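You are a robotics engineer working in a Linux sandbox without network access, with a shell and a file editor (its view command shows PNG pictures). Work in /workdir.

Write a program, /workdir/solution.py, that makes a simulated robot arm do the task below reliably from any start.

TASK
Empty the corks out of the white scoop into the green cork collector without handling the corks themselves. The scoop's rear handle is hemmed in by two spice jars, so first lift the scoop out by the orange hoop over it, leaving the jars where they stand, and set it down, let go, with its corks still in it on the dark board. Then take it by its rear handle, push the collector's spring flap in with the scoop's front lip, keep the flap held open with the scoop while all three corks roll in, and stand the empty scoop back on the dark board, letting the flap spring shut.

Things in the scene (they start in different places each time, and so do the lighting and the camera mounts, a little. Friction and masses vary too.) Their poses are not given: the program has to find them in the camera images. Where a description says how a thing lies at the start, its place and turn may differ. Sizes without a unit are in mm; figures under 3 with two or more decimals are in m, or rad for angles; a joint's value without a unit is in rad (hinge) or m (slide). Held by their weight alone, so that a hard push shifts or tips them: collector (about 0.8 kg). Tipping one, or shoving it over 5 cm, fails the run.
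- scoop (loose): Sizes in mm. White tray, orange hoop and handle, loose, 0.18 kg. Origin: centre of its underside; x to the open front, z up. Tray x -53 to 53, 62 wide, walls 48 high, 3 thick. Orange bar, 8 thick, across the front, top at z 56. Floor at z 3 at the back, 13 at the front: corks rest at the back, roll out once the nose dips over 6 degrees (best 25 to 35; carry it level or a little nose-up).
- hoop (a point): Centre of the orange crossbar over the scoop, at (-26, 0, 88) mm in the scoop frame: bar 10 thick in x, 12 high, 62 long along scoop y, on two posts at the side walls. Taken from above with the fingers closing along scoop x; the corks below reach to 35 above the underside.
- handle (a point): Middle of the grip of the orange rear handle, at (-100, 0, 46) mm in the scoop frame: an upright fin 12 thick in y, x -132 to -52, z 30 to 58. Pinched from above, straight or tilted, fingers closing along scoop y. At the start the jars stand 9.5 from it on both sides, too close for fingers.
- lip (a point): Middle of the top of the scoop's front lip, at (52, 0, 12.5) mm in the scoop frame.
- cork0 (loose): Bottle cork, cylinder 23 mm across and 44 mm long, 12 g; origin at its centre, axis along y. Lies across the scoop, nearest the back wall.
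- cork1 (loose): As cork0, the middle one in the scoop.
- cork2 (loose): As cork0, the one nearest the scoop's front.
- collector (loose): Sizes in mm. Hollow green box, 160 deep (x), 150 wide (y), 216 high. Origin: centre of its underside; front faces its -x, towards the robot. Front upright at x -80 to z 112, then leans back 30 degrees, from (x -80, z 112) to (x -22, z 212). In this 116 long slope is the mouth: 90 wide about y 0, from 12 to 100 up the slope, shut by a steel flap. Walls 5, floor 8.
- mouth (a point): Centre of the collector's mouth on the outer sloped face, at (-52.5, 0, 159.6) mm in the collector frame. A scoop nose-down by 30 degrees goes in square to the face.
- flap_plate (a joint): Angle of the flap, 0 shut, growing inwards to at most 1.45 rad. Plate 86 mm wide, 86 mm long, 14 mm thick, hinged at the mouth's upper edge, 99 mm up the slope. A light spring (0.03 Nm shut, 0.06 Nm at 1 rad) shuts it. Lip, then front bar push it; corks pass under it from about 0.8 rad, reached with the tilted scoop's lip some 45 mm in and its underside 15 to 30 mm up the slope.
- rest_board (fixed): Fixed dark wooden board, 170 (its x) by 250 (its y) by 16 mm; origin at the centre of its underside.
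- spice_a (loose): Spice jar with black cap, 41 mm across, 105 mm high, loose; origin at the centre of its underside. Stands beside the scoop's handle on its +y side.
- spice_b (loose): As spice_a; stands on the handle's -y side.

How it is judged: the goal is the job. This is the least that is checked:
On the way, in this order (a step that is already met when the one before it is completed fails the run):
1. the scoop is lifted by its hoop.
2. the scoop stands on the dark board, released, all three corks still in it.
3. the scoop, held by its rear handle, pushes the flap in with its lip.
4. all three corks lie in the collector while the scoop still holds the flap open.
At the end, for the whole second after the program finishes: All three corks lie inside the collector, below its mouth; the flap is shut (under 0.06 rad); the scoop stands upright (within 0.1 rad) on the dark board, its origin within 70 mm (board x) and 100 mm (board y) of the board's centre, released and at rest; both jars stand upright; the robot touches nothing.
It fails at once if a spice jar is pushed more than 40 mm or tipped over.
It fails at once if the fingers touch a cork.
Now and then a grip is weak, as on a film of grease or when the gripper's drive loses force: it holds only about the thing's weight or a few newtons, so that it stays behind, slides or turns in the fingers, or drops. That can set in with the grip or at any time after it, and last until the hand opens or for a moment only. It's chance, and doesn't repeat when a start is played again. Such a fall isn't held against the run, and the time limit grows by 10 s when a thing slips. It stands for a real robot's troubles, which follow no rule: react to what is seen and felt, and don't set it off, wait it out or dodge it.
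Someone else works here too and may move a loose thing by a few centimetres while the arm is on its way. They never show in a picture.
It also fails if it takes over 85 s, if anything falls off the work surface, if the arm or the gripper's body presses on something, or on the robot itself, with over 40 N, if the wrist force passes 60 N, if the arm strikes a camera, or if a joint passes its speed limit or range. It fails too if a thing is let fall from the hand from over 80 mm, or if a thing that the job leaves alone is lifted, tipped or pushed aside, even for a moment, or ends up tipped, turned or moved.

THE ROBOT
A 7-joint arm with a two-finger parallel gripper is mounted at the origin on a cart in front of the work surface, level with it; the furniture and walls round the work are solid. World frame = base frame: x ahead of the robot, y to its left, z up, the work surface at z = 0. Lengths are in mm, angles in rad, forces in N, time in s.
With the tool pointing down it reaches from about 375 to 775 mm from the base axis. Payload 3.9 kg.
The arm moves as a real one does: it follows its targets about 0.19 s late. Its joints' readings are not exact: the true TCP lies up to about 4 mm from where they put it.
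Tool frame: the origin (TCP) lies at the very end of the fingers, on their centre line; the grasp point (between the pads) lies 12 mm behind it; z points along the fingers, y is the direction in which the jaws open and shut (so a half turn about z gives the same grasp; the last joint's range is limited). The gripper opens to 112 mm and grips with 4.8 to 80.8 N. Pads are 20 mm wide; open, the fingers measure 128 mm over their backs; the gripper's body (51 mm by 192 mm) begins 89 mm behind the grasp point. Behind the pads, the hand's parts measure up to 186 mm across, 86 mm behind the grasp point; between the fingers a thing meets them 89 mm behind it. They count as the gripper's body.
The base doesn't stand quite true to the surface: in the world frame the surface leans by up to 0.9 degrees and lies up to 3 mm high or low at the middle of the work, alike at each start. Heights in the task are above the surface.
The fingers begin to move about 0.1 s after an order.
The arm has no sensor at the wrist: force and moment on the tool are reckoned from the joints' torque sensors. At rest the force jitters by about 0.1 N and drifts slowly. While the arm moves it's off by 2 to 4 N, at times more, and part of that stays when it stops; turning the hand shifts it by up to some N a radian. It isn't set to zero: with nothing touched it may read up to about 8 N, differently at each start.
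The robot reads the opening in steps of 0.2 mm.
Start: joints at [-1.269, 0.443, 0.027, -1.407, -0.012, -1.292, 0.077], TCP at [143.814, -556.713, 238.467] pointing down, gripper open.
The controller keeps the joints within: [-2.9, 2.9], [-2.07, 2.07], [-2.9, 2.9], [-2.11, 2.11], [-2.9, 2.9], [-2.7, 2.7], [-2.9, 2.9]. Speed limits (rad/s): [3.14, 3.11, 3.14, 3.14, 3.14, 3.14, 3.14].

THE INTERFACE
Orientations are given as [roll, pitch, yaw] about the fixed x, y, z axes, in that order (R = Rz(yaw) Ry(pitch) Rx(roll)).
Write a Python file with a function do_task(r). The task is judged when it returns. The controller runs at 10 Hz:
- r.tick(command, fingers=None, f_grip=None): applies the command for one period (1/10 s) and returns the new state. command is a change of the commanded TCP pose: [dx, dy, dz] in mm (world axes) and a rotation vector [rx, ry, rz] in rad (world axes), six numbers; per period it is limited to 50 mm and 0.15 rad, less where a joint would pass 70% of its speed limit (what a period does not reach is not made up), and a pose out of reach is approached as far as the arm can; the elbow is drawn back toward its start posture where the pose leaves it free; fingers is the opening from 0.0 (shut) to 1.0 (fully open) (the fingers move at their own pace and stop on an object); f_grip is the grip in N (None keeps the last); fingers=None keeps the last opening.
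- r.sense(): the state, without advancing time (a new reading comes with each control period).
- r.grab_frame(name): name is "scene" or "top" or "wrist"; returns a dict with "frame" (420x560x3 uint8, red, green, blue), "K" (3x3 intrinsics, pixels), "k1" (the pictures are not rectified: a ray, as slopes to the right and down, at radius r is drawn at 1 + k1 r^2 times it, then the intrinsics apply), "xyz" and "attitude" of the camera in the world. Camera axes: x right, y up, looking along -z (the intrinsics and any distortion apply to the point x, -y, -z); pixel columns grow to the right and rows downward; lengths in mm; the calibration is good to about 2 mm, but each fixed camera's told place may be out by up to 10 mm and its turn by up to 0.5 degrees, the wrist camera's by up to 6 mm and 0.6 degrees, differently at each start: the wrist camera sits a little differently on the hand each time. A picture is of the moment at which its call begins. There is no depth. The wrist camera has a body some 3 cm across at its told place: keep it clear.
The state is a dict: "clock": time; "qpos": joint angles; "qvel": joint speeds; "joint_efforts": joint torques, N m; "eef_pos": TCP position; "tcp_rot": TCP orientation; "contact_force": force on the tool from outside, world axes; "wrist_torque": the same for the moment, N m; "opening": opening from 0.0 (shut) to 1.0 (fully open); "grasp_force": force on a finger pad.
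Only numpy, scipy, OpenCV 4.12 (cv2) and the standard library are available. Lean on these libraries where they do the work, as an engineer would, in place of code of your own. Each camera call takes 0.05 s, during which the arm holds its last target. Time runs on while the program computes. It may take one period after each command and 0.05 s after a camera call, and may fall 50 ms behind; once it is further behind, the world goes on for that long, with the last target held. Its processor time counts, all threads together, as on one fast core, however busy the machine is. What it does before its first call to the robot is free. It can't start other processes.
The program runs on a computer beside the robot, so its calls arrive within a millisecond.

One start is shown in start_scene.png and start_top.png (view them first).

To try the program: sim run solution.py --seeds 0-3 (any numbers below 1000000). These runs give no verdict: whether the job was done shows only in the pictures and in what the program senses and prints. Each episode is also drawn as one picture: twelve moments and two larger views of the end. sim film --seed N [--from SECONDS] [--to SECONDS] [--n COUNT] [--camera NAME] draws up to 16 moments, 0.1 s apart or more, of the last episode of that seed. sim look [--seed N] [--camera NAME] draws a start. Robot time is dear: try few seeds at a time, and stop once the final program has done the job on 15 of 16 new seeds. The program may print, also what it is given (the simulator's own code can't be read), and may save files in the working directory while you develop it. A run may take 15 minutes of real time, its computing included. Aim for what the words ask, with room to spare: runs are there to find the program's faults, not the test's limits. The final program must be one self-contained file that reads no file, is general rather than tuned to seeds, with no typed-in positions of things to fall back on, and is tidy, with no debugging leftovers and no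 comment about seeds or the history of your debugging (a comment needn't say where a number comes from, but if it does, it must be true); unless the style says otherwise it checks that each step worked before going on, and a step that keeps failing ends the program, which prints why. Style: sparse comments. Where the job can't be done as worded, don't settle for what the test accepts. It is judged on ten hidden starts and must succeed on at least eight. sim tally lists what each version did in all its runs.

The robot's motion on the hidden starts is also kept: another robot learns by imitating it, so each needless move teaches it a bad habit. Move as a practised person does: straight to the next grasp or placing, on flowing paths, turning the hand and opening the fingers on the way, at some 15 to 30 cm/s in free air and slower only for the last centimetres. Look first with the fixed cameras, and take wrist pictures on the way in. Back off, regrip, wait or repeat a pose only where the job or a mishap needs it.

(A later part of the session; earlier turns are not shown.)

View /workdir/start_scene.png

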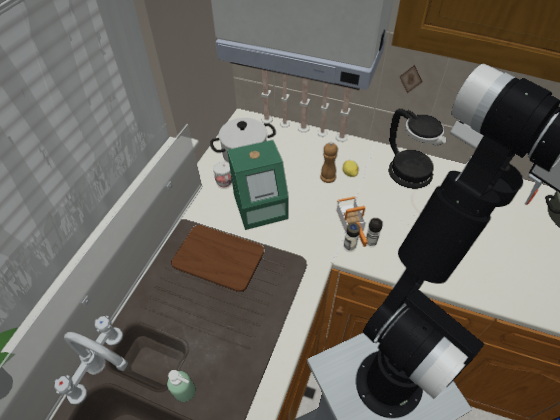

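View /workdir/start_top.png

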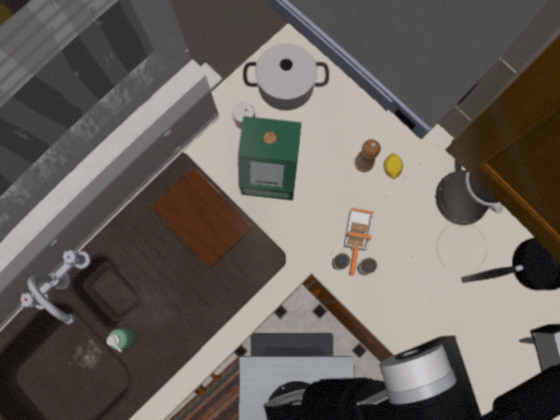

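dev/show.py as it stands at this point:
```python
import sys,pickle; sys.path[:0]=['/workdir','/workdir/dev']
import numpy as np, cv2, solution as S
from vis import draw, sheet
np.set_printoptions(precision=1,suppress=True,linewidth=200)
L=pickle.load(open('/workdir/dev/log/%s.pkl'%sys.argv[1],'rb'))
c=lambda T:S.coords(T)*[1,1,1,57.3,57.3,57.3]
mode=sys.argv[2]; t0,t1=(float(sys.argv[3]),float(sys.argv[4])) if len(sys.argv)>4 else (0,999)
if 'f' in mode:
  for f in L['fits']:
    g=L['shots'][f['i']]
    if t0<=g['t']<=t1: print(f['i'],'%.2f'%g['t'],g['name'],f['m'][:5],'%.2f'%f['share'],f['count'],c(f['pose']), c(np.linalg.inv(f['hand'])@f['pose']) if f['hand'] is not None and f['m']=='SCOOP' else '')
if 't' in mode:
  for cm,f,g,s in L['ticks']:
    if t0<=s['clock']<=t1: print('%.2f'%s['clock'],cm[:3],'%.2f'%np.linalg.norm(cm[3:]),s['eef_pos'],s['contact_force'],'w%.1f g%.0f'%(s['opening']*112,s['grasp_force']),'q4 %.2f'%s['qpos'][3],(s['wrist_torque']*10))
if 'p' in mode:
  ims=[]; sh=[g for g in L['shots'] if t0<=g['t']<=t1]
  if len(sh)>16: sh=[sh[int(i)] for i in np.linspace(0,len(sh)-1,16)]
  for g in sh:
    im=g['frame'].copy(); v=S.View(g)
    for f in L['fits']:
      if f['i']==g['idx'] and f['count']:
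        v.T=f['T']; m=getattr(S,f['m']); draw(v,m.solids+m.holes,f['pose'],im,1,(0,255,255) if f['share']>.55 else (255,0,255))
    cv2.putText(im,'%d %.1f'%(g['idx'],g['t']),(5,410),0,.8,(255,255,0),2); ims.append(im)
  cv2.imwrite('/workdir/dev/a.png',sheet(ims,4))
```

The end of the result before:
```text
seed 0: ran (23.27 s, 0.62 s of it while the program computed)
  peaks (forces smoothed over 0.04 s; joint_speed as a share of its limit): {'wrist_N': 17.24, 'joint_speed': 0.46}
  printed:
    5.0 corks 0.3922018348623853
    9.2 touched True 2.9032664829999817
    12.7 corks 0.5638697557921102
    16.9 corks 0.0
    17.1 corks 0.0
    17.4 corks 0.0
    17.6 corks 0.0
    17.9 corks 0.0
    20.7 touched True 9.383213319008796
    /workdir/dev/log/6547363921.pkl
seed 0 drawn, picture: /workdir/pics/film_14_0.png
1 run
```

```bash
cd /workdir; python3 dev/show.py 6547363921 fp; python3 dev/show.py 6547363921 t
```

View /workdir/dev/a.png

View /workdir/pics/film_14_0.png

```text
0 0.00 wrist PADS 1.00 67 [-1.3 -0.3  1.1  0.9  0.  -0. ] 
1 0.11 top BOARD 0.89 50 [555.5 305.4   0.    0.    0.  128. ] 
1 0.11 top COLLE 0.91 84 [707.5  12.9   0.    0.    0.  -17.7] 
1 0.11 top SCOOP 1.00 30 [564.1 -94.6   0.    0.    0.  -40.9] 
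2 0.16 scene BOARD 0.85 45 [545.4 302.2   0.    0.    0.  127.9] 
2 0.16 scene COLLE 1.00 86 [692.5  11.4   0.    0.    0.  -17.5] 
2 0.16 scene SCOOP 0.97 29 [547.6 -95.8   0.    0.    0.  -41.6] 
3 3.16 wrist SCOOP 0.88 22 [561.8 -87.4  -7.9   0.    0.  -39.2] [ -96.3   25.7 -193.8   10.2    0.7   88.1]
4 3.41 wrist SCOOP 0.87 62 [561.2 -89.7  -5.6   0.    0.  -40.1] [ -54.9   27.7 -168.9   11.1    0.    90.2]
5 3.66 wrist SCOOP 0.88 76 [561.9 -89.6  -5.    0.    0.  -39.7] [ -36.4   25.  -133.2   11.2    0.    91. ]
6 3.91 wrist SCOOP 0.95 76 [562.  -90.   -3.8   0.    0.  -39.9] [ -26.1   26.  -100.6   11.4   -0.    90.4]
7 4.16 wrist SCOOP 0.95 79 [562.2 -90.   -3.2   0.    0.  -39.8] [-21.   26.  -80.8  11.5   0.   90.2]
8 4.61 scene COLLE 0.74 64 [692.7  11.2   0.    0.    0.  -17.2] 
9 4.96 wrist SCOOP 0.75 55 [561.1 -90.1  -3.    0.    0.  -39.8] [-18.5  26.1 -65.6  11.7  -0.1  89.9]
10 5.21 wrist SCOOP 0.91 68 [564.4 -86.2  -0.4   4.    0.1 -39.4] [-21.7  25.4 -63.1  15.5   0.   90.4]
11 5.46 wrist SCOOP 0.91 68 [561.3 -86.8  11.7   3.6   0.6 -39.3] [-21.8  25.4 -63.   15.6   0.1  90.5]
12 5.71 wrist SCOOP 0.95 70 [562.4 -87.7  47.7   3.4   0.4 -39.7] [-21.   25.3 -63.3  15.1   0.3  90.2]
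13 5.96 wrist SCOOP 0.93 69 [562.6 -87.6  85.4   3.2   0.7 -39.8] [-20.6  25.  -62.8  15.    0.5  90.2]
14 6.21 wrist SCOOP 0.95 70 [568.1 -83.1 114.    2.8   0.5 -39.9] [-20.1  25.  -63.   14.6   0.6  90.1]
14 6.21 wrist COLLE 0.00 0 [700.   12.2   0.    0.    0.  -17.7] 
15 6.46 wrist SCOOP 0.94 66 [559.  -62.4 120.1   1.5   0.6 -36.6] [-18.6  25.  -63.7  13.1   0.6  89.9]
15 6.46 wrist COLLE 0.00 0 [700.   12.2   0.    0.    0.  -17.7] 
16 6.71 wrist SCOOP 0.95 70 [530.9 -35.  122.2   2.9  -0.4 -25.7] [-20.1  25.3 -63.7  14.5   0.4  90. ]
16 6.71 wrist COLLE 0.00 0 [700.   12.2   0.    0.    0.  -17.7] 
17 6.96 wrist SCOOP 0.92 68 [511.4   0.1 124.    3.7  -1.1 -13.1] [-21.1  25.2 -63.6  15.3   0.3  90.1]
17 6.96 wrist COLLE 0.97 30 [709.5  22.4 -12.9   0.    0.  -16.2] 
18 7.21 wrist SCOOP 0.92 66 [517.6  45.6 125.2   3.1  -1.4  -1.9] [-20.7  25.6 -62.9  14.8   0.1  90.2]
18 7.21 wrist COLLE 0.98 53 [706.1  21.4  -7.5   0.    0.  -15.4] 
19 7.46 wrist SCOOP 0.94 67 [538.4  98.4 124.9   0.9  -1.6   8.1] [-18.9  25.6 -64.1  12.6   0.2  90. ]
19 7.46 wrist COLLE 0.75 80 [704.2  19.9  -2.    0.    0.  -16.1] 
19 7.46 wrist BOARD 0.00 0 [550.5 303.8   0.    0.    0.  128. ] 
20 7.76 wrist SCOOP 0.94 67 [551.5 161.2 119.9   1.   -1.3  17.9] [-18.8  25.3 -63.9  12.7   0.4  90.1]
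20 7.76 wrist COLLE 0.76 66 [704.3  19.3  -2.8   0.    0.  -15.7] 
20 7.76 wrist BOARD 0.00 0 [550.5 303.8   0.    0.    0.  128. ] 
21 8.01 wrist SCOOP 0.96 67 [554.  216.9 107.9   1.1  -0.6  26. ] [-19.1  25.2 -63.2  12.9   0.4  90.2]
21 8.01 wrist COLLE 0.98 44 [705.   18.1  -3.5   0.    0.  -15.8] 
21 8.01 wrist BOARD 0.00 0 [550.5 303.8   0.    0.    0.  128. ] 
22 8.31 wrist SCOOP 0.96 67 [557.  271.7  83.7   1.    0.1  33.3] [-18.8  25.1 -63.2  12.9   0.5  90.2]
22 8.31 wrist COLLE 1.00 16 [705.4  16.9  -2.7   0.    0.  -15.7] 
22 8.31 wrist BOARD 0.86 25 [544.3 307.4   3.2   0.    0.  129.2] 
23 8.52 wrist SCOOP 0.94 67 [556.  300.6  58.9   0.7   0.5  37. ] [-18.6  25.2 -63.2  12.4   0.4  90.2]
24 8.77 wrist SCOOP 0.93 67 [559.2 312.6  39.6   0.6   0.1  38.2] [-18.5  25.3 -63.3  12.3   0.3  90.2]
25 9.62 wrist SCOOP 0.94 74 [559.1 309.5  19.9   0.    0.   38. ] [-17.8  27.  -64.4  11.8  -0.1  90. ]
26 9.87 wrist SCOOP 0.94 73 [558.7 309.8  19.8   0.    0.   38.2] [-19.4  28.9 -70.7  11.7  -0.6  90.1]
27 10.12 wrist SCOOP 0.98 79 [558.4 309.7  19.6   0.    0.   38.2] [-24.6  26.6 -96.5  11.7  -0.1  89.5]
28 10.37 wrist SCOOP 0.82 69 [558.4 309.4  19.6   0.    0.   38.2] [ -21.4   30.9 -108.7   11.2    1.3   82.5]
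29 10.62 wrist SCOOP 0.78 53 [558.1 309.4  19.4   0.    0.   38.4] [  -6.9   39.4 -115.6    9.5    3.5   68.6]
30 10.87 wrist SCOOP 0.79 58 [558.2 309.   19.6   0.    0.   38.3] [  14.7   43.  -119.9    7.1    5.2   52.3]
31 11.12 wrist SCOOP 0.91 86 [558.5 308.6  19.8   0.    0.   38.2] [  38.6   38.3 -120.8    4.7    6.1   35.6]
32 11.37 wrist SCOOP 0.90 96 [558.7 308.5  20.    0.    0.   38.4] [  61.7   25.4 -114.9    2.5    6.3   19. ]
33 11.62 wrist SCOOP 0.88 92 [559.  308.4  20.6   0.    0.   38.3] [  77.5    7.9 -100.8    0.9    6.4    4.5]
34 11.87 wrist SCOOP 0.83 84 [558.9 308.6  21.4   0.    0.   38.4] [ 84.3   1.7 -71.8   0.1   6.3   0.7]
35 12.32 scene COLLE 0.30 26 [691.3   8.3   0.    0.    0.  -15.5] 
35 12.32 scene COLLE 0.22 19 [707.2  61.9   0.    0.    0.  -16.1] 
36 12.67 wrist SCOOP 0.82 51 [559.5 309.6  23.4   0.    0.   38.7] [ 94.4   0.6 -36.2   0.    5.6   0.3]
37 12.92 wrist SCOOP 0.83 55 [562.3 311.5  25.7  -0.2  -1.1  38.6] [ 95.8   0.3 -35.6  -0.2   4.7   0.2]
38 13.17 top COLLE 0.98 90 [707.4  11.9   0.    0.    0.  -16.3] 
39 13.42 wrist SCOOP 0.81 54 [559.8 305.6  72.3  -0.   -2.4  37.5] [ 95.4   0.6 -35.7   0.    4.9   0.3]
40 13.67 scene COLLE 0.33 28 [693.5  14.5   0.    0.    0.  -20.8] 
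40 13.67 scene COLLE 0.31 27 [691.7  12.5   0.    0.    0.  -18.3] 
41 13.97 wrist SCOOP 0.86 49 [542.  221.1 124.4  -0.8  -3.1  15.8] [ 95.7  -0.5 -37.1  -0.9   4.7   0.2]
42 14.22 top COLLE 0.95 87 [707.2  11.9   0.    0.    0.  -16.2] 
43 14.47 wrist SCOOP 0.90 52 [534.1 106.1 137.   -0.   -3.2  -9.1] [ 96.1   0.1 -36.6  -0.4   4.5   0.4]
44 14.72 scene COLLE 0.16 14 [686.6  19.8   0.    0.    0.  -24.9] 
44 14.72 scene COLLE 0.14 12 [690.    2.    0.    0.    0.   -9.9] 
45 14.93 wrist SCOOP 0.90 52 [553.9  58.1 133.7  -0.5  -2.4 -15.9] [ 95.8  -0.6 -37.4  -0.6   4.7  -0. ]
46 15.18 top COLLE 0.77 71 [707.   11.8   0.    0.    0.  -16.3] 
47 15.43 wrist SCOOP 0.88 50 [585.   49.5 131.2  -0.5  -1.  -15.9] [ 95.9  -0.2 -38.2  -0.4   4.6   0.1]
48 15.68 scene COLLE 0.17 15 [692.6  10.8   0.    0.    0.  -17.6] 
48 15.68 scene COLLE 0.12 11 [633.9  28.5   0.    0.    0.   -4.4] 
49 15.97 wrist SCOOP 0.88 50 [612.9  43.8 130.3  -0.5   6.2 -15.9] [ 96.    0.  -38.2  -0.3   4.6   0.1]
50 16.23 top COLLE 0.42 38 [710.   14.    0.    0.    0.  -17.9] 
50 16.23 top COLLE 0.43 39 [710.   14.    0.    0.    0.  -17.9] 
51 16.48 wrist SCOOP 0.88 50 [627.1  40.  131.4  -0.9  22.8 -16. ] [ 95.9  -0.5 -38.5  -0.6   4.6   0. ]
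57 18.07 wrist SCOOP 0.84 48 [629.4  38.8 127.1  -0.5  31.1 -15.9] [ 94.8  -0.1 -40.6  -0.3   5.8   0.2]
58 18.32 wrist SCOOP 0.84 48 [614.   39.3 135.5  -1.   29.6 -16.2] [ 94.3  -0.5 -41.   -0.6   6.3   0. ]
59 18.57 wrist SCOOP 0.79 46 [588.9  47.6 146.3  -1.1  25.6 -16.1] [ 93.9  -0.5 -40.8  -0.6   6.6   0.1]
60 18.82 wrist SCOOP 0.71 41 [564.7  59.  150.1  -0.4  20.3 -15.9] [ 94.4   0.1 -40.4  -0.2   6.3   0.2]
61 19.07 wrist SCOOP 0.79 46 [550.3  73.4 151.2  -0.2  13.1 -14.3] [ 95.    0.3 -40.2  -0.1   5.9   0.3]
62 19.32 wrist SCOOP 0.67 38 [547.4 101.9 147.5  -0.4   4.9  -5.2] [ 95.1  -0.  -40.1  -0.5   5.9   0.4]
63 19.57 wrist SCOOP 0.71 41 [544.9 141.8 133.9  -0.4  -0.2   8.3] [ 94.9   0.1 -40.1  -0.4   6.    0.4]
64 19.82 wrist SCOOP 0.70 40 [545.1 195.6 111.6  -0.6  -0.9  20.1] [ 95.    0.1 -40.   -0.4   6.    0.4]
65 20.07 wrist SCOOP 0.68 39 [552.3 254.6  84.8  -0.5  -0.3  30.1] [ 95.    0.3 -39.9  -0.3   6.    0.5]
66 20.32 wrist SCOOP 0.69 40 [557.2 294.6  52.3  -0.4   0.5  36. ] [ 94.6   0.  -39.1  -0.3   6.2   0.2]
0.56 [ 2.1  2.6 -0. ] 0.01 [ 143.8 -556.4  237.8] [ 1.7  1.4 -2.4] w112.0 g0 q4 -1.41 [ 2.4 -2.   0.8]
0.66 [ 6.3  7.7 -0. ] 0.02 [ 143.9 -555.9  238.2] [ 1.4  0.6 -1.6] w104.2 g0 q4 -1.41 [ 1.6 -2.1  0.7]
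0.76 [10.5 12.8 -0. ] 0.03 [ 147.6 -551.7  238. ] [ 1.1  1.1 -3.9] w92.3 g0 q4 -1.42 [ 2.5 -0.3  0.9]
0.86 [14.5 17.7 -0.1] 0.04 [ 154.3 -543.2  238. ] [ 1.8 -0.1 -2.4] w80.0 g0 q4 -1.45 [ 0.8 -2.4  0.4]
0.96 [15.6 19.  -0.1] 0.04 [ 165.4 -530.   238.2] [ 1.7  1.2 -3.8] w67.5 g0 q4 -1.48 [ 2.9 -1.6  1. ]
1.06 [15.6 19.  -0.2] 0.04 [ 179.4 -513.5  238.4] [ 1.5  1.4 -3. ] w54.9 g0 q4 -1.52 [ 3.1 -1.2  0.9]
1.16 [15.6 19.  -0.3] 0.04 [ 195.2 -495.1  238.5] [ 1.6  0.7 -2.5] w45.7 g0 q4 -1.56 [ 2.  -1.7  0.7]
1.26 [15.6 19.  -0.4] 0.04 [ 211.8 -475.7  238.3] [ 2.7  0.7 -1.8] w44.3 g0 q4 -1.60 [ 1.9 -3.8  0.8]
1.36 [15.6 19.  -0.5] 0.04 [ 227.6 -456.5  238. ] [ 1.6  1.4 -3.1] w44.0 g0 q4 -1.64 [ 3.3 -1.2  0.9]
1.46 [15.6 19.  -0.5] 0.04 [ 243.2 -437.5  237.7] [ 3.8  0.6 -3.4] w44.0 g0 q4 -1.67 [ 2.2 -4.9  1.1]
1.56 [15.6 19.  -0.7] 0.04 [ 258.5 -418.5  237.2] [ 1.8  1.4 -3.6] w44.0 g0 q4 -1.70 [ 3.8 -1.4  1. ]
1.66 [15.6 19.  -0.8] 0.04 [ 272.9 -399.9  236.7] [ 3.9  2.7 -5.2] w44.0 g0 q4 -1.72 [ 6.6 -4.1  2.2]
1.76 [15.6 19.  -0.9] 0.04 [ 286.8 -381.8  236.2] [ 3.5  1.7 -5.4] w44.0 g0 q4 -1.75 [ 5.6 -3.8  1.9]
1.86 [15.6 19.  -1.1] 0.04 [ 302.3 -362.9  235.4] [ 3.6  0.7 -3.4] w44.0 g0 q4 -1.76 [ 3.6 -4.9  1.7]
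1.96 [15.6 19.  -1.2] 0.04 [ 318.  -343.9  234.4] [ 3.9  1.7 -4. ] w44.0 g0 q4 -1.78 [ 5.5 -5.1  2.1]
2.06 [15.6 19.  -1.4] 0.04 [ 333.7 -325.1  233.4] [ 3.3  0.  -4.7] w44.0 g0 q4 -1.79 [ 2.8 -3.9  1.4]
2.16 [15.6 19.  -1.6] 0.04 [ 350.1 -306.6  232.5] [ 4.5  1.1 -5.1] w44.0 g0 q4 -1.79 [ 4.8 -6.2  2.3]
2.26 [15.6 19.  -1.9] 0.04 [ 366.9 -288.2  232.9] [ 2.9 -0.  -3.5] w44.0 g0 q4 -1.79 [ 2.8 -3.5  1.2]
2.36 [15.6 19.  -2.2] 0.04 [ 380.7 -268.3  231.4] [ 3.5 -0.4 -5.8] w44.0 g0 q4 -1.79 [ 3.1 -4.6  1.6]
2.46 [15.5 19.  -2.6] 0.04 [ 395.3 -249.   229. ] [ 4.4  0.1 -4.1] w44.0 g0 q4 -1.79 [ 3.6 -6.6  2.3]
2.56 [15.5 18.9 -3. ] 0.04 [ 411.  -230.3  226.9] [ 5.3 -0.4 -3.7] w44.0 g0 q4 -1.77 [ 2.7 -8.2  2.7]
2.66 [15.5 18.9 -3.6] 0.04 [ 426.6 -211.5  224.3] [ 4.2 -0.7 -4.1] w44.0 g0 q4 -1.75 [ 2.5 -6.5  2. ]
2.76 [15.4 18.8 -4.4] 0.04 [ 442.2 -192.7  221.3] [ 5.5 -0.9 -4.2] w44.0 g0 q4 -1.73 [ 2.1 -8.9  2.9]
2.86 [15.3 18.6 -5.5] 0.04 [ 457.8 -174.   217.7] [ 3.9 -1.1 -3.9] w44.0 g0 q4 -1.70 [ 2.1 -6.5  2.1]
2.96 [15.  18.3 -7.1] 0.04 [ 473.3 -155.4  213.2] [ 5.3 -1.2 -2.9] w44.0 g0 q4 -1.67 [ 1.3 -9.2  3. ]
3.06 [14.4 17.6 -9.9] 0.04 [ 488.7 -137.   207.5] [ 8.3 -0.8 -4.8] w44.0 g0 q4 -1.64 [  3.5 -14.1   5.1]
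3.16 [ 11.2  13.6 -13.7] 0.03 [ 503.7 -119.   199.7] [ 5.6 -2.2 -4.3] w44.0 g0 q4 -1.61 [ 0.7 -9.7  3.1]
3.31 [  4.4   5.3 -22.8] 0.01 [521.  -96.9 184. ] [ 5.8 -1.5 -4.9] w44.0 g0 q4 -1.57 [ 2.  -9.7  3. ]
3.41 [  0.   0. -15.] 0.00 [526.2 -87.9 170.8] [ 3.  -1.1 -4.6] w44.0 g0 q4 -1.57 [ 2.8 -6.7  2.3]
3.56 [  2.6   2.6 -23.3] 0.01 [534.7 -81.2 148.8] [ 5.1 -1.4 -4.3] w44.0 g0 q4 -1.57 [ 2.2 -9.2  3.1]
3.66 [  1.3   1.3 -12.9] 0.00 [536.2 -80.4 132.7] [ 5.9 -2.6 -4.9] w44.0 g0 q4 -1.58 [  0.7 -10.8   3.8]
3.81 [  0.9   0.6 -11. ] 0.01 [537.5 -78.1 110.4] [ 5.4 -2.8 -4.7] w44.0 g0 q4 -1.60 [ -0.1 -10.3   3.5]
3.91 [ 0.5  0.3 -7.2] 0.00 [538.4 -77.4  99.9] [ 5.6 -1.7 -4.2] w44.0 g0 q4 -1.61 [  1.4 -10.3   3.5]
4.06 [  0.3  -0.  -10. ] 0.00 [538.8 -76.9  87.3] [ 4.6  0.3 -3.8] w44.0 g0 q4 -1.62 [ 4.7 -8.8  3.2]
4.16 [ 0.2 -0.  -6.2] 0.00 [539.3 -76.7  80.2] [ 5.8 -0.5 -3.6] w44.0 g0 q4 -1.62 [  3.6 -10.6   3.8]
4.31 [ 0.2 -0.1 -0.9] 0.00 [539.1 -76.9  70.2] [ 6.5 -1.9 -6.2] w44.0 g0 q4 -1.63 [  2.4 -11.9   4.2]
4.41 [ 0.1 -0.   0.2] 0.00 [539.4 -77.3  67.2] [ 4.7 -1.8 -6.6] w44.0 g0 q4 -1.63 [ 2.9 -8.6  2.9]
4.51 [0. 0. 0.] 0.00 [539.6 -77.8  66.3] [ 5.3 -2.3 -5.2] w44.0 g0 q4 -1.63 [  1.5 -10.    3.6]
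4.61 [0. 0. 0.] 0.00 [539.3 -77.9  66. ] [ 4.8 -1.9 -4.8] w36.2 g0 q4 -1.63 [ 1.8 -9.2  3.2]
4.76 [0. 0. 0.] 0.00 [538.5 -77.3  65.4] [ 5.  -2.1 -5.1] w18.2 g0 q4 -1.63 [ 1.6 -9.6  3.3]
4.86 [0. 0. 0.] 0.00 [538.2 -77.2  65.1] [ 4.5 -2.4 -5. ] w9.0 g60 q4 -1.63 [ 1.  -9.   3.3]
4.96 [0. 0. 0.] 0.00 [538.  -77.1  65.1] [ 5.2 -2.3 -4.5] w9.0 g60 q4 -1.63 [ 1.3 -9.7  3.2]
5.11 [-0.6 -0.3  3.4] 0.00 [538.3 -77.   65.2] [ 4.2 -2.4 -6.6] w9.0 g60 q4 -1.62 [ 2.1 -8.2  2.8]
5.21 [-1.  -0.4  6.9] 0.00 [539.4 -76.6  65.8] [ 3.6 -2.8 -6.3] w9.0 g60 q4 -1.62 [ 0.7 -7.7  2.3]
5.36 [-0.1 -0.  16.3] 0.00 [537.6 -77.   68.9] [ 4.7 -1.6 -7.7] w9.0 g60 q4 -1.62 [ 3.1 -9.8  3.1]
5.46 [ 0.  0. 15.] 0.00 [536.9 -77.3  78. ] [ 4.8 -2.5 -7.4] w9.0 g60 q4 -1.61 [  1.8 -10.2   3.2]
5.61 [ 0.   0.  22.5] 0.00 [538.4 -77.6  99.2] [ 4.8 -1.1 -6.4] w9.0 g60 q4 -1.59 [ 3.6 -9.5  3. ]
5.71 [ 0.  0. 15.] 0.00 [538.1 -77.5 114. ] [ 6.7 -2.9 -7.4] w9.0 g60 q4 -1.58 [  1.3 -12.7   4.4]
5.86 [ 1.5  1.2 21.6] 0.00 [538.8 -77.6 136.7] [ 6.6 -0.9 -6.6] w9.0 g60 q4 -1.55 [  4.1 -12.6   4.3]
5.96 [ 4.9  4.7 12.7] 0.00 [538.8 -77.3 151.1] [ 5.3 -3.4 -6.4] w9.0 g60 q4 -1.53 [ -0.3 -10.7   3.6]
6.11 [2.9 7.3 6.8] 0.00 [542.9 -75.4 171.9] [ 5.3 -0.6 -7. ] w9.0 g60 q4 -1.50 [  5.5 -10.2   3.5]
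6.21 [-4.8  7.3  0.5] 0.02 [544.5 -72.2 179.7] [ 7.  -3.4 -6.3] w9.0 g60 q4 -1.48 [  0.5 -12.9   4.6]
6.36 [-17.3  12.2   0.5] 0.09 [544.9 -61.2 185.6] [ 9.  -2.  -5.1] w9.0 g60 q4 -1.48 [  2.  -15.3   4.4]
6.46 [-15.4   9.1   0.2] 0.09 [535.6 -51.9 186.2] [ 5.6 -1.1 -6. ] w9.0 g60 q4 -1.51 [  3.4 -10.3   3.2]
6.61 [-20.7  14.7   0.2] 0.14 [517.2 -38.8 188.2] [ 5.2 -1.  -6.1] w9.0 g60 q4 -1.60 [ 3.9 -8.8  3. ]
6.71 [-8.7 11.7  0.1] 0.09 [504.2 -29.9 188.3] [ 6.   0.2 -6.8] w9.0 g60 q4 -1.66 [ 6.5 -9.8  4. ]
6.86 [ 1.4 21.3  0. ] 0.11 [486.8 -13.6 189.5] [ 3.   1.  -6.4] w9.0 g60 q4 -1.74 [ 7.7 -4.4  2.7]
6.96 [ 6.4 18.7  0. ] 0.08 [483.4  -1.5 189.8] [ 1.8 -1.4 -6.1] w9.0 g60 q4 -1.76 [ 3.6 -2.   1.1]
7.11 [12.7 28.9  0. ] 0.11 [486.3  22.5 189.5] [ 2.5  1.6 -5.9] w9.0 g60 q4 -1.78 [ 7.7 -2.1  1.9]
7.21 [ 8.8 19.9 -0. ] 0.07 [490.   38.9 190.2] [ 2.   1.1 -7.6] w9.0 g60 q4 -1.77 [ 8.1 -0.9  2.2]
7.36 [10.4 33.8  0. ] 0.10 [502.6  68.4 191.5] [ 1.4  1.1 -6. ] w9.0 g60 q4 -1.75 [6.9 0.8 1.4]
7.46 [ 4.4 22.8 -0.3] 0.07 [511.8  89.  190.6] [ 2.6  0.2 -6.6] w9.0 g60 q4 -1.73 [ 5.5 -0.3  1.5]
7.66 [ 4.5 33.2 -4.8] 0.09 [523.  130.8 187.1] [ 1.9  1.7 -6.4] w9.0 g60 q4 -1.69 [7.1 0.9 1.8]
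7.76 [ 2.6 22.  -5.4] 0.06 [527.1 147.6 185.5] [ 2.   1.1 -5.5] w9.0 g60 q4 -1.68 [6.  0.8 1.8]
7.91 [  3.3  31.9 -11.1] 0.08 [530.5 180.4 179. ] [ 1.5  2.3 -6.3] w9.0 g60 q4 -1.65 [7.4 1.9 1.8]
8.01 [ 2.  20.8 -9.6] 0.05 [532.8 200.3 173.2] [-0.   1.7 -5.2] w9.0 g60 q4 -1.63 [6.5 4.1 1.3]
8.21 [  2.6  29.  -19.4] 0.07 [535.3 238.1 157.4] [-2.1  0.6 -4.7] w9.0 g60 q4 -1.60 [4.1 6.8 0.1]
8.31 [  1.   12.2 -14.6] 0.03 [538.6 253.2 149.3] [-1.9  1.2 -3.8] w9.0 g60 q4 -1.59 [5.1 6.7 0.8]
8.52 [  0.4   4.4 -16.3] 0.01 [539.2 281.3 124.6] [-0.8  1.  -6. ] w9.0 g60 q4 -1.57 [4.5 5.6 0.6]
8.67 [  0.   -0.  -10.5] 0.00 [540.  291.1 112.5] [-2.8  2.3 -6.5] w9.0 g60 q4 -1.57 [6.5 9.3 0.9]
8.77 [ 0. -0. -6.] 0.00 [542.4 292.6 105.2] [-0.2  2.  -6.3] w9.0 g60 q4 -1.57 [5.9 5.7 1.1]
8.92 [ 0.  -0.  -2.2] 0.00 [542.4 290.4  94.3] [-1.5  1.5 -6.1] w9.0 g60 q4 -1.58 [5.4 6.9 1. ]
9.02 [ 0.  -0.  -1.2] 0.00 [542.6 289.6  90.6] [-2.6  0.5 -5.9] w9.0 g60 q4 -1.58 [3.6 9.1 0.2]
9.12 [ 0.  -0.  -1.2] 0.00 [542.2 289.7  88.3] [-2.8  0.3 -6. ] w9.0 g60 q4 -1.58 [ 3.3  9.2 -0.1]
9.22 [ 0.  -0.  -1.2] 0.00 [541.8 289.7  87. ] [-4.8  2.9 13.4] w9.0 g60 q4 -1.58 [ 1.7  8.5 -0.1]
9.32 [0. 0. 4.] 0.00 [541.8 289.7  87. ] [-3.1  3.6 15.2] w9.0 g60 q4 -1.58 [2.3 4.5 0.3]
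9.42 [0. 0. 0.] 0.00 [540.2 289.1  85.7] [-2.2  0.6 -5. ] w16.8 g0 q4 -1.58 [3.5 7.8 0.4]
9.52 [0. 0. 0.] 0.00 [539.8 288.8  85.6] [-1.9  0.6 -4.8] w28.7 g0 q4 -1.58 [3.4 7.4 0.4]
9.62 [0.  0.  3.5] 0.00 [540.6 289.5  86.6] [-2.1  0.4 -4.5] w40.5 g0 q4 -1.57 [3.1 7.7 0. ]
9.77 [ 0.   0.  17.8] 0.00 [540.6 289.6  88.7] [-2.5 -0.3 -4.4] w43.8 g0 q4 -1.57 [ 1.8  8.  -0.4]
9.87 [ 0.   0.  11.1] 0.00 [539.4 288.8  93.3] [-1.8  0.9 -5.4] w44.0 g0 q4 -1.56 [4.  6.8 0.4]
10.02 [-0.7 -0.4  6. ] 0.02 [540.7 289.6 110.7] [-3.1  0.8 -4.6] w44.0 g0 q4 -1.54 [3.5 9.6 0.1]
10.12 [-2.1 -1.2  2.3] 0.06 [540.7 289.7 119.1] [-0.3  3.2 -3.8] w44.0 g0 q4 -1.54 [7.5 4.9 2.1]
10.27 [-5.6 -3.2  2.7] 0.14 [540.1 290.5 128.3] [-0.9  0.3 -4.4] w44.0 g0 q4 -1.54 [ 1.8  6.3 -0.2]
10.37 [-4.7 -2.7  1.3] 0.12 [536.9 287.8 130.5] [-2.5  1.2 -3.5] w44.0 g0 q4 -1.56 [3.7 7.9 0.7]
10.52 [-5.5 -3.4  0.9] 0.14 [530.9 284.5 133.7] [-3.3  2.2 -4.7] w44.0 g0 q4 -1.61 [ 4.3 10.3  1.6]
10.62 [-5.5 -3.4  0.6] 0.14 [527.  282.4 134.6] [-3.3  1.2 -3.5] w44.0 g0 q4 -1.64 [2.4 9.3 1.2]
10.77 [-5.3 -3.5  0.2] 0.14 [520.3 278.  135.8] [-5.1  0.7 -3.7] w44.0 g0 q4 -1.69 [ 0.7 12.1  1.8]
10.87 [-5.1 -3.7 -0.7] 0.14 [516.3 275.5 136. ] [-5.5  0.3 -3.1] w44.0 g0 q4 -1.71 [-0.  12.5  2. ]
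11.02 [-5.  -3.9 -2.5] 0.14 [509.8 270.9 135.7] [-4.8 -1.5 -4.8] w44.0 g0 q4 -1.75 [-4.2 11.6  1.5]
11.12 [-4.9 -4.  -3.8] 0.14 [506.1 268.1 134.5] [-6.9 -2.7 -4.9] w44.0 g0 q4 -1.77 [-6.7 14.6  2.3]
11.27 [-4.8 -4.1 -6.4] 0.14 [499.9 263.1 130.7] [-8.  -2.9 -3.8] w44.0 g0 q4 -1.80 [-7.  15.5  3.4]
11.37 [-4.8 -4.1 -9.7] 0.15 [496.5 260.1 126.9] [-7.2 -3.8 -2.9] w44.0 g0 q4 -1.81 [-8.5 13.7  3.2]
11.52 [ -2.4  -2.3 -15.5] 0.08 [490.8 255.  117.9] [-6.1 -4.5 -3.7] w44.0 g0 q4 -1.84 [-9.9 11.5  3. ]
11.62 [  0.1  -0.1 -13.2] 0.00 [489.8 253.1 112.1] [-6.6 -4.6 -1.9] w44.0 g0 q4 -1.86 [-9.6 11.9  3.6]
11.77 [  0.2  -0.1 -14.8] 0.00 [487.9 253.2  96.3] [-6.  -5.7 -3.5] w44.0 g0 q4 -1.87 [-12.2  11.1   3.5]
11.87 [ 0.1 -0.  -6.8] 0.00 [487.5 251.3  83.6] [-6.  -5.1 -5.5] w44.0 g0 q4 -1.88 [-12.1  10.9   3.5]
12.02 [ 0.1  0.  -9. ] 0.00 [485.4 249.5  66.6] [-6.4 -7.5 -5.1] w44.0 g0 q4 -1.89 [-15.9  11.4   3.7]
12.12 [ 0.   0.  -0.7] 0.00 [485.4 249.8  59.2] [-5.4 -5.2 -3.5] w44.0 g0 q4 -1.90 [-11.2   9.9   3.2]
12.22 [0. 0. 0.] 0.00 [485.5 249.2  54.1] [-6.3 -5.2 -4.6] w44.0 g0 q4 -1.90 [-11.9  11.3   3.7]
12.32 [0. 0. 0.] 0.00 [485.  248.6  51.7] [-6.7 -4.1 -3.8] w36.2 g0 q4 -1.90 [-9.4 12.2  4. ]
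12.47 [0. 0. 0.] 0.00 [483.2 248.1  50.1] [-6.7 -4.6 -3.4] w18.2 g0 q4 -1.90 [-10.4  12.    3.9]
12.57 [0. 0. 0.] 0.00 [482.9 248.2  49.9] [-5.9 -4.6 -4.2] w11.6 g60 q4 -1.90 [-10.8  11.1   3.3]
12.67 [0. 0. 0.] 0.00 [483.6 248.6  50.2] [-5.8 -4.7 -5.5] w11.6 g60 q4 -1.89 [-11.4  11.6   3.3]
12.82 [-0.5 -0.5  3.4] 0.00 [484.4 249.1  50.6] [-5.2 -4.2 -5.8] w11.6 g60 q4 -1.89 [-10.8  10.8   3. ]
12.92 [-0.9 -0.8  6.9] 0.00 [485.  249.9  51.4] [-5.7 -5.5 -5.4] w11.6 g60 q4 -1.88 [-12.9  11.8   3.4]
13.07 [-0.4 -0.3 15.8] 0.02 [483.  248.5  54.4] [-4.4 -5.2 -5.8] w11.6 g60 q4 -1.88 [-12.4   9.9   2.7]
13.17 [-0.3 -0.3 11.8] 0.01 [482.5 248.1  63.4] [-7.3 -5.3 -6.2] w11.6 g60 q4 -1.88 [-13.   14.5   4.3]
13.32 [-6.  -6.5 19.5] 0.04 [483.7 248.   82.7] [-7.2 -6.1 -5.3] w11.6 g60 q4 -1.88 [-14.2  15.2   4.7]
13.42 [ -8.6 -10.2  12.8] 0.08 [481.2 245.2  95.6] [-7.9 -3.4 -6.4] w11.6 g60 q4 -1.88 [-10.3  16.3   4.7]
13.57 [-13.8 -18.2  14.3] 0.13 [475.8 236.8 116.8] [-5.8 -5.2 -5.6] w11.6 g60 q4 -1.88 [-13.3  13.    3.6]
13.67 [ -8.5 -12.9   7.1] 0.09 [467.3 226.7 127.3] [-5.6 -2.8 -5.7] w11.6 g60 q4 -1.90 [-8.7 13.1  3.2]
13.87 [-11.  -20.6   8.2] 0.14 [452.5 205.4 143.6] [-7.2 -1.5 -4.5] w11.6 g60 q4 -1.93 [-5.4 16.   4. ]
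13.97 [ -5.2 -14.9   3.8] 0.10 [445.7 194.7 148. ] [-7.6 -1.5 -5. ] w11.6 g60 q4 -1.95 [-5.2 16.8  3.9]
14.12 [ -0.9 -24.5   2.3] 0.14 [436.7 174.1 155.1] [-6.4 -1.9 -5.4] w11.6 g60 q4 -1.97 [-5.4 15.1  2.7]
14.22 [  3.1 -16.9   0.5] 0.09 [434.  159.7 157.7] [-7.  -1.  -5.7] w11.6 g60 q4 -1.98 [-3.8 16.4  2.9]
14.37 [  7.  -21.4   0.5] 0.10 [434.1 136.1 159.7] [-5.  -1.  -5.7] w11.6 g60 q4 -1.98 [-2.9 13.3  1.8]
14.47 [ 5.3 -9.2  0.4] 0.02 [435.3 122.3 160.4] [-5.2 -0.8 -5.9] w11.6 g60 q4 -1.98 [-2.2 13.6  1.6]
14.62 [ 8.8 -5.6  0.5] 0.00 [441.9 102.2 161.9] [-4.8 -1.6 -6.3] w11.6 g60 q4 -1.97 [-3.3 13.6  1.1]
14.72 [ 6.6 -2.2  0.2] 0.00 [447.3  94.8 161. ] [-5.8  0.5 -6.3] w11.6 g60 q4 -1.96 [ 0.5 15.1  2.4]
14.93 [10.  -2.7  0.3] 0.01 [458.2  85.9 159. ] [-4.5 -0.6 -6.4] w11.6 g60 q4 -1.93 [-1.4 12.6  1.2]
15.07 [10.1 -2.3  0.3] 0.01 [466.3  81.7 159.4] [-5.5 -1.  -4.8] w11.6 g60 q4 -1.91 [-1.7 13.7  1.4]
15.18 [ 6.7 -1.4  0.2] 0.01 [473.   78.9 159.7] [-6.2 -1.3 -5. ] w11.6 g60 q4 -1.88 [-2.3 14.9  1.6]
15.32 [10.  -2.   0.4] 0.01 [483.3  77.8 159.5] [-4.9 -0.5 -5.5] w11.6 g60 q4 -1.85 [-1.1 12.7  1.6]
15.43 [ 6.6 -1.3  0.4] 0.01 [489.7  77.  159.8] [-4.8 -0.7 -6.1] w11.6 g60 q4 -1.83 [-1.8 12.7  1.5]
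15.57 [ 9.9 -2.5  1.5] 0.02 [499.8  75.3 160.1] [-5.  -1.7 -6. ] w11.6 g60 q4 -1.79 [-3.3 12.7  0.9]
15.68 [ 7.1 -2.   5.1] 0.05 [505.7  74.1 161.3] [-4.3  0.7 -6.4] w11.6 g60 q4 -1.76 [ 0.4 11.6  1.5]
15.88 [ 7.6 -2.1  9.8] 0.09 [518.2  70.8 165.7] [-7.   1.1 -5.8] w11.6 g60 q4 -1.67 [ 1.4 14.5  3. ]
15.97 [ 4.9 -1.4  6.3] 0.06 [521.8  69.9 171.2] [-6.   1.8 -5.3] w11.6 g60 q4 -1.61 [ 1.8 11.9  2.2]
16.12 [ 9.3 -2.6  7.8] 0.09 [530.1  68.1 179.2] [-8.3  1.4 -4.8] w11.6 g60 q4 -1.50 [ 1.5 15.   3. ]
16.23 [ 6.5 -1.8  4.7] 0.06 [535.   66.8 185.5] [-7.7  0.9 -2.5] w11.6 g60 q4 -1.42 [ 1.1 13.5  2.1]
16.38 [ 9.8 -2.8  6.5] 0.09 [545.3  64.  192. ] [-8.   0.5 -4. ] w11.6 g60 q4 -1.29 [ 0.4 12.   3.2]
16.48 [ 4.8 -1.4  2.8] 0.04 [551.2  62.5 197.8] [-4.6  1.5 -3. ] w11.6 g60 q4 -1.20 [1.1 5.8 0.9]
16.62 [ 1.8 -0.5  1. ] 0.02 [560.9  59.7 201.2] [-5.5  1.  -3.6] w11.6 g60 q4 -1.08 [0.3 6.9 2.9]
16.73 [0. 0. 0.] 0.00 [563.5  58.4 202.7] [-5.9  0.8 -2.3] w11.6 g60 q4 -1.04 [-0.4  5.3  2.9]
16.82 [0. 0. 0.] 0.00 [564.8  58.3 204. ] [-4.7 -0.2 -3.2] w11.6 g60 q4 -1.02 [-3.   2.3  2.3]
16.98 [0. 0. 0.] 0.00 [564.6  59.3 205.7] [-5.4 -1.  -3.8] w11.6 g60 q4 -1.01 [-4.1  4.   3.1]
17.07 [0. 0. 0.] 0.00 [564.6  59.1 206.1] [-5.1 -0.2 -3.2] w11.6 g60 q4 -1.01 [-1.8  4.   2.8]
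17.23 [0. 0. 0.] 0.00 [564.8  58.8 206. ] [-5.4 -0.3 -3. ] w11.6 g60 q4 -1.01 [-1.7  4.5  3.1]
17.32 [0. 0. 0.] 0.00 [565.   58.5 206. ] [-5.4 -0.6 -3.3] w11.6 g60 q4 -1.01 [-2.2  4.3  3.1]
17.48 [0. 0. 0.] 0.00 [565.3  58.2 205.9] [-5.8 -1.3 -3.3] w11.6 g60 q4 -1.01 [-3.9  4.7  3.5]
17.57 [0. 0. 0.] 0.00 [565.5  58.  205.8] [-6.  -1.6 -3.8] w11.6 g60 q4 -1.01 [-4.4  4.7  3.8]
17.73 [0. 0. 0.] 0.00 [565.7  58.  205.7] [-6.4 -1.3 -4.1] w11.6 g60 q4 -1.01 [-4.4  5.3  3.8]
17.82 [0. 0. 0.] 0.00 [565.9  57.9 205.6] [-6.5 -1.1 -3.8] w11.6 g60 q4 -1.01 [-3.8  5.9  3.7]
17.98 [-3.   0.7  1.3] 0.01 [565.1  57.9 204.9] [-4.1 -1.4 -2. ] w11.6 g60 q4 -1.01 [-3.6  0.5  3.1]
18.07 [-8.8  2.2  3.8] 0.02 [563.7  57.9 204.2] [ 0.1 -0.8  0.7] w11.6 g60 q4 -1.02 [-2.3 -8.3  1.7]
18.23 [-19.    5.4   5.9] 0.04 [556.2  58.3 207.8] [-3.9 -1.6 -2.3] w11.6 g60 q4 -1.06 [-4.2  0.7  3.6]
18.32 [-12.7   4.1   0.5] 0.03 [546.6  59.6 210.5] [-3.  -3.4 -2.1] w11.6 g60 q4 -1.12 [-7.  -0.7  3.6]
18.48 [-18.8   6.2  -1.5] 0.05 [528.1  65.2 216.1] [-3.6  0.1 -0.7] w11.6 g60 q4 -1.22 [-0.7  2.7  1.7]
18.57 [-12.1   4.3  -1.7] 0.04 [516.6  69.3 215.4] [-2.4 -0.7 -1.3] w11.6 g60 q4 -1.30 [-2.3  0.1  2.1]
18.73 [-16.9   7.2  -3.6] 0.06 [497.4  76.  215. ] [-6.2 -0.8 -3.7] w11.6 g60 q4 -1.40 [-3.4  7.2  3.6]
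18.82 [-8.7  6.  -3.4] 0.05 [486.1  81.8 212.1] [-5.  -0.1 -3.8] w11.6 g60 q4 -1.48 [-1.7  6.   2.7]
18.98 [-7.8  9.9 -8.6] 0.11 [470.   90.5 208.7] [-5.4 -1.5 -3.2] w11.6 g60 q4 -1.58 [-3.7  7.5  2.5]
19.07 [-4.3  6.4 -8.2] 0.11 [463.9  95.7 202.9] [-3.9 -1.6 -3.8] w11.6 g60 q4 -1.65 [-3.6  6.3  1.7]
19.23 [ -3.7   7.9 -11.5] 0.14 [454.5 105.9 193.7] [-4.7  0.7 -3.7] w11.6 g60 q4 -1.76 [-0.1  8.6  1.8]
19.32 [ -2.3   8.6 -11.8] 0.13 [452.1 111.1 186. ] [-6.4 -1.7 -4.6] w11.6 g60 q4 -1.83 [-4.6 12.9  2.5]
19.48 [  0.4  16.6 -16.4] 0.13 [447.2 118.4 172.4] [-6.1 -1.7 -3.8] w11.6 g60 q4 -1.92 [-3.6 12.5  2. ]
19.57 [  3.8  16.4 -10. ] 0.08 [447.1 128.2 163.4] [-4.9 -1.9 -3.7] w11.6 g60 q4 -1.95 [-4.2 11.1  1.8]
19.73 [  8.1  26.8 -14. ] 0.11 [450.1 147.9 151.1] [-6.3 -3.6 -3.9] w11.6 g60 q4 -1.97 [-7.9 13.6  2.2]
19.82 [ 6.2 18.2 -9.9] 0.07 [451.8 162.1 139.9] [-7.3 -5.4 -6.6] w11.6 g60 q4 -1.96 [-12.   15.3   2.6]
19.98 [  9.6  26.5 -18.3] 0.09 [459.7 188.5 124.5] [-6.8 -4.8 -4. ] w11.6 g60 q4 -1.94 [-10.3  14.    3.1]
20.07 [  4.8  12.6 -14.5] 0.04 [466.6 205.6 114.1] [-5.1 -3.1 -4.8] w11.6 g60 q4 -1.91 [-8.5 11.2  2.8]
20.23 [  2.1   5.5 -17.9] 0.02 [474.6 229.1  94.1] [-7.  -5.1 -6.1] w11.6 g60 q4 -1.88 [-13.   14.1   4.2]
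20.32 [ 0.  0. -7.] 0.00 [477.8 237.3  81.8] [-5.3 -6.  -4.6] w11.6 g60 q4 -1.87 [-13.1  11.4   3.3]
20.48 [  0.    0.  -10.1] 0.00 [479.1 247.4  65.4] [-3.7 -4.8 -6. ] w11.6 g60 q4 -1.87 [-12.3   8.2   2.3]
20.57 [ 0.   0.  -2.2] 0.00 [480.5 249.5  57.7] [-5.3 -4.9 -5.2] w11.6 g60 q4 -1.87 [-11.8  11.1   3.2]
20.68 [ 0.   0.  -1.2] 0.00 [482.1 249.5  51.9] [-6.6 -6.  -0.2] w11.6 g60 q4 -1.87 [-9.   5.3  3.5]
20.77 [0. 0. 7.] 0.00 [483.  249.2  49.5] [-12.   -6.3  21.1] w11.6 g60 q4 -1.87 [-4.6 12.9  4.4]
20.88 [0. 0. 0.] 0.00 [482.4 249.3  49.4] [-6.3 -5.3 -2.9] w19.4 g0 q4 -1.87 [-11.1  11.4   3.6]
20.98 [0. 0. 0.] 0.00 [482.4 249.8  50.2] [-6.4 -4.9 -3.6] w31.3 g0 q4 -1.87 [-10.9  11.7   3.8]
21.07 [0.  0.  3.5] 0.00 [481.8 249.5  50.9] [-6.3 -5.1 -3.4] w41.7 g0 q4 -1.86 [-11.   11.4   3.7]
21.18 [ 0.   0.  10.5] 0.00 [481.  249.1  51.6] [-6.7 -4.9 -3.7] w43.8 g0 q4 -1.86 [-10.6  11.9   3.9]
21.27 [ 0.   0.  14.9] 0.00 [480.2 248.8  56.6] [-6.4 -4.6 -4.3] w44.0 g0 q4 -1.85 [-10.4  11.4   3.8]
21.38 [ 0.  0. 15.] 0.00 [480.8 249.   68.2] [-5.7 -5.1 -3.1] w44.0 g0 q4 -1.84 [-10.6  10.3   3.4]
21.48 [ 0.  0. 15.] 0.00 [481.6 249.5  83.1] [-6.5 -4.7 -4.7] w44.0 g0 q4 -1.83 [-11.2  11.5   3.7]
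21.57 [ 0.   0.  11.5] 0.00 [481.9 249.6  97.9] [-4.9 -5.5 -5.1] w44.0 g0 q4 -1.82 [-12.9   9.    3. ]
21.68 [0.  0.  4.3] 0.00 [482.2 249.8 111.3] [-5.7 -4.8 -5. ] w44.0 g0 q4 -1.80 [-11.4  10.1   3.2]
21.77 [0.  0.  0.3] 0.00 [482.2 249.9 120.8] [-4.9 -3.9 -3.4] w44.0 g0 q4 -1.79 [-9.4  9.   2.9]
21.88 [0. 0. 0.] 0.00 [482.  249.7 125.2] [-5.9 -5.4 -2.9] w44.0 g0 q4 -1.79 [-11.2  10.7   3.5]
21.98 [0. 0. 0.] 0.00 [481.6 249.6 126.5] [-6.3 -4.9 -3.1] w44.0 g0 q4 -1.78 [-10.6  11.2   3.7]
```

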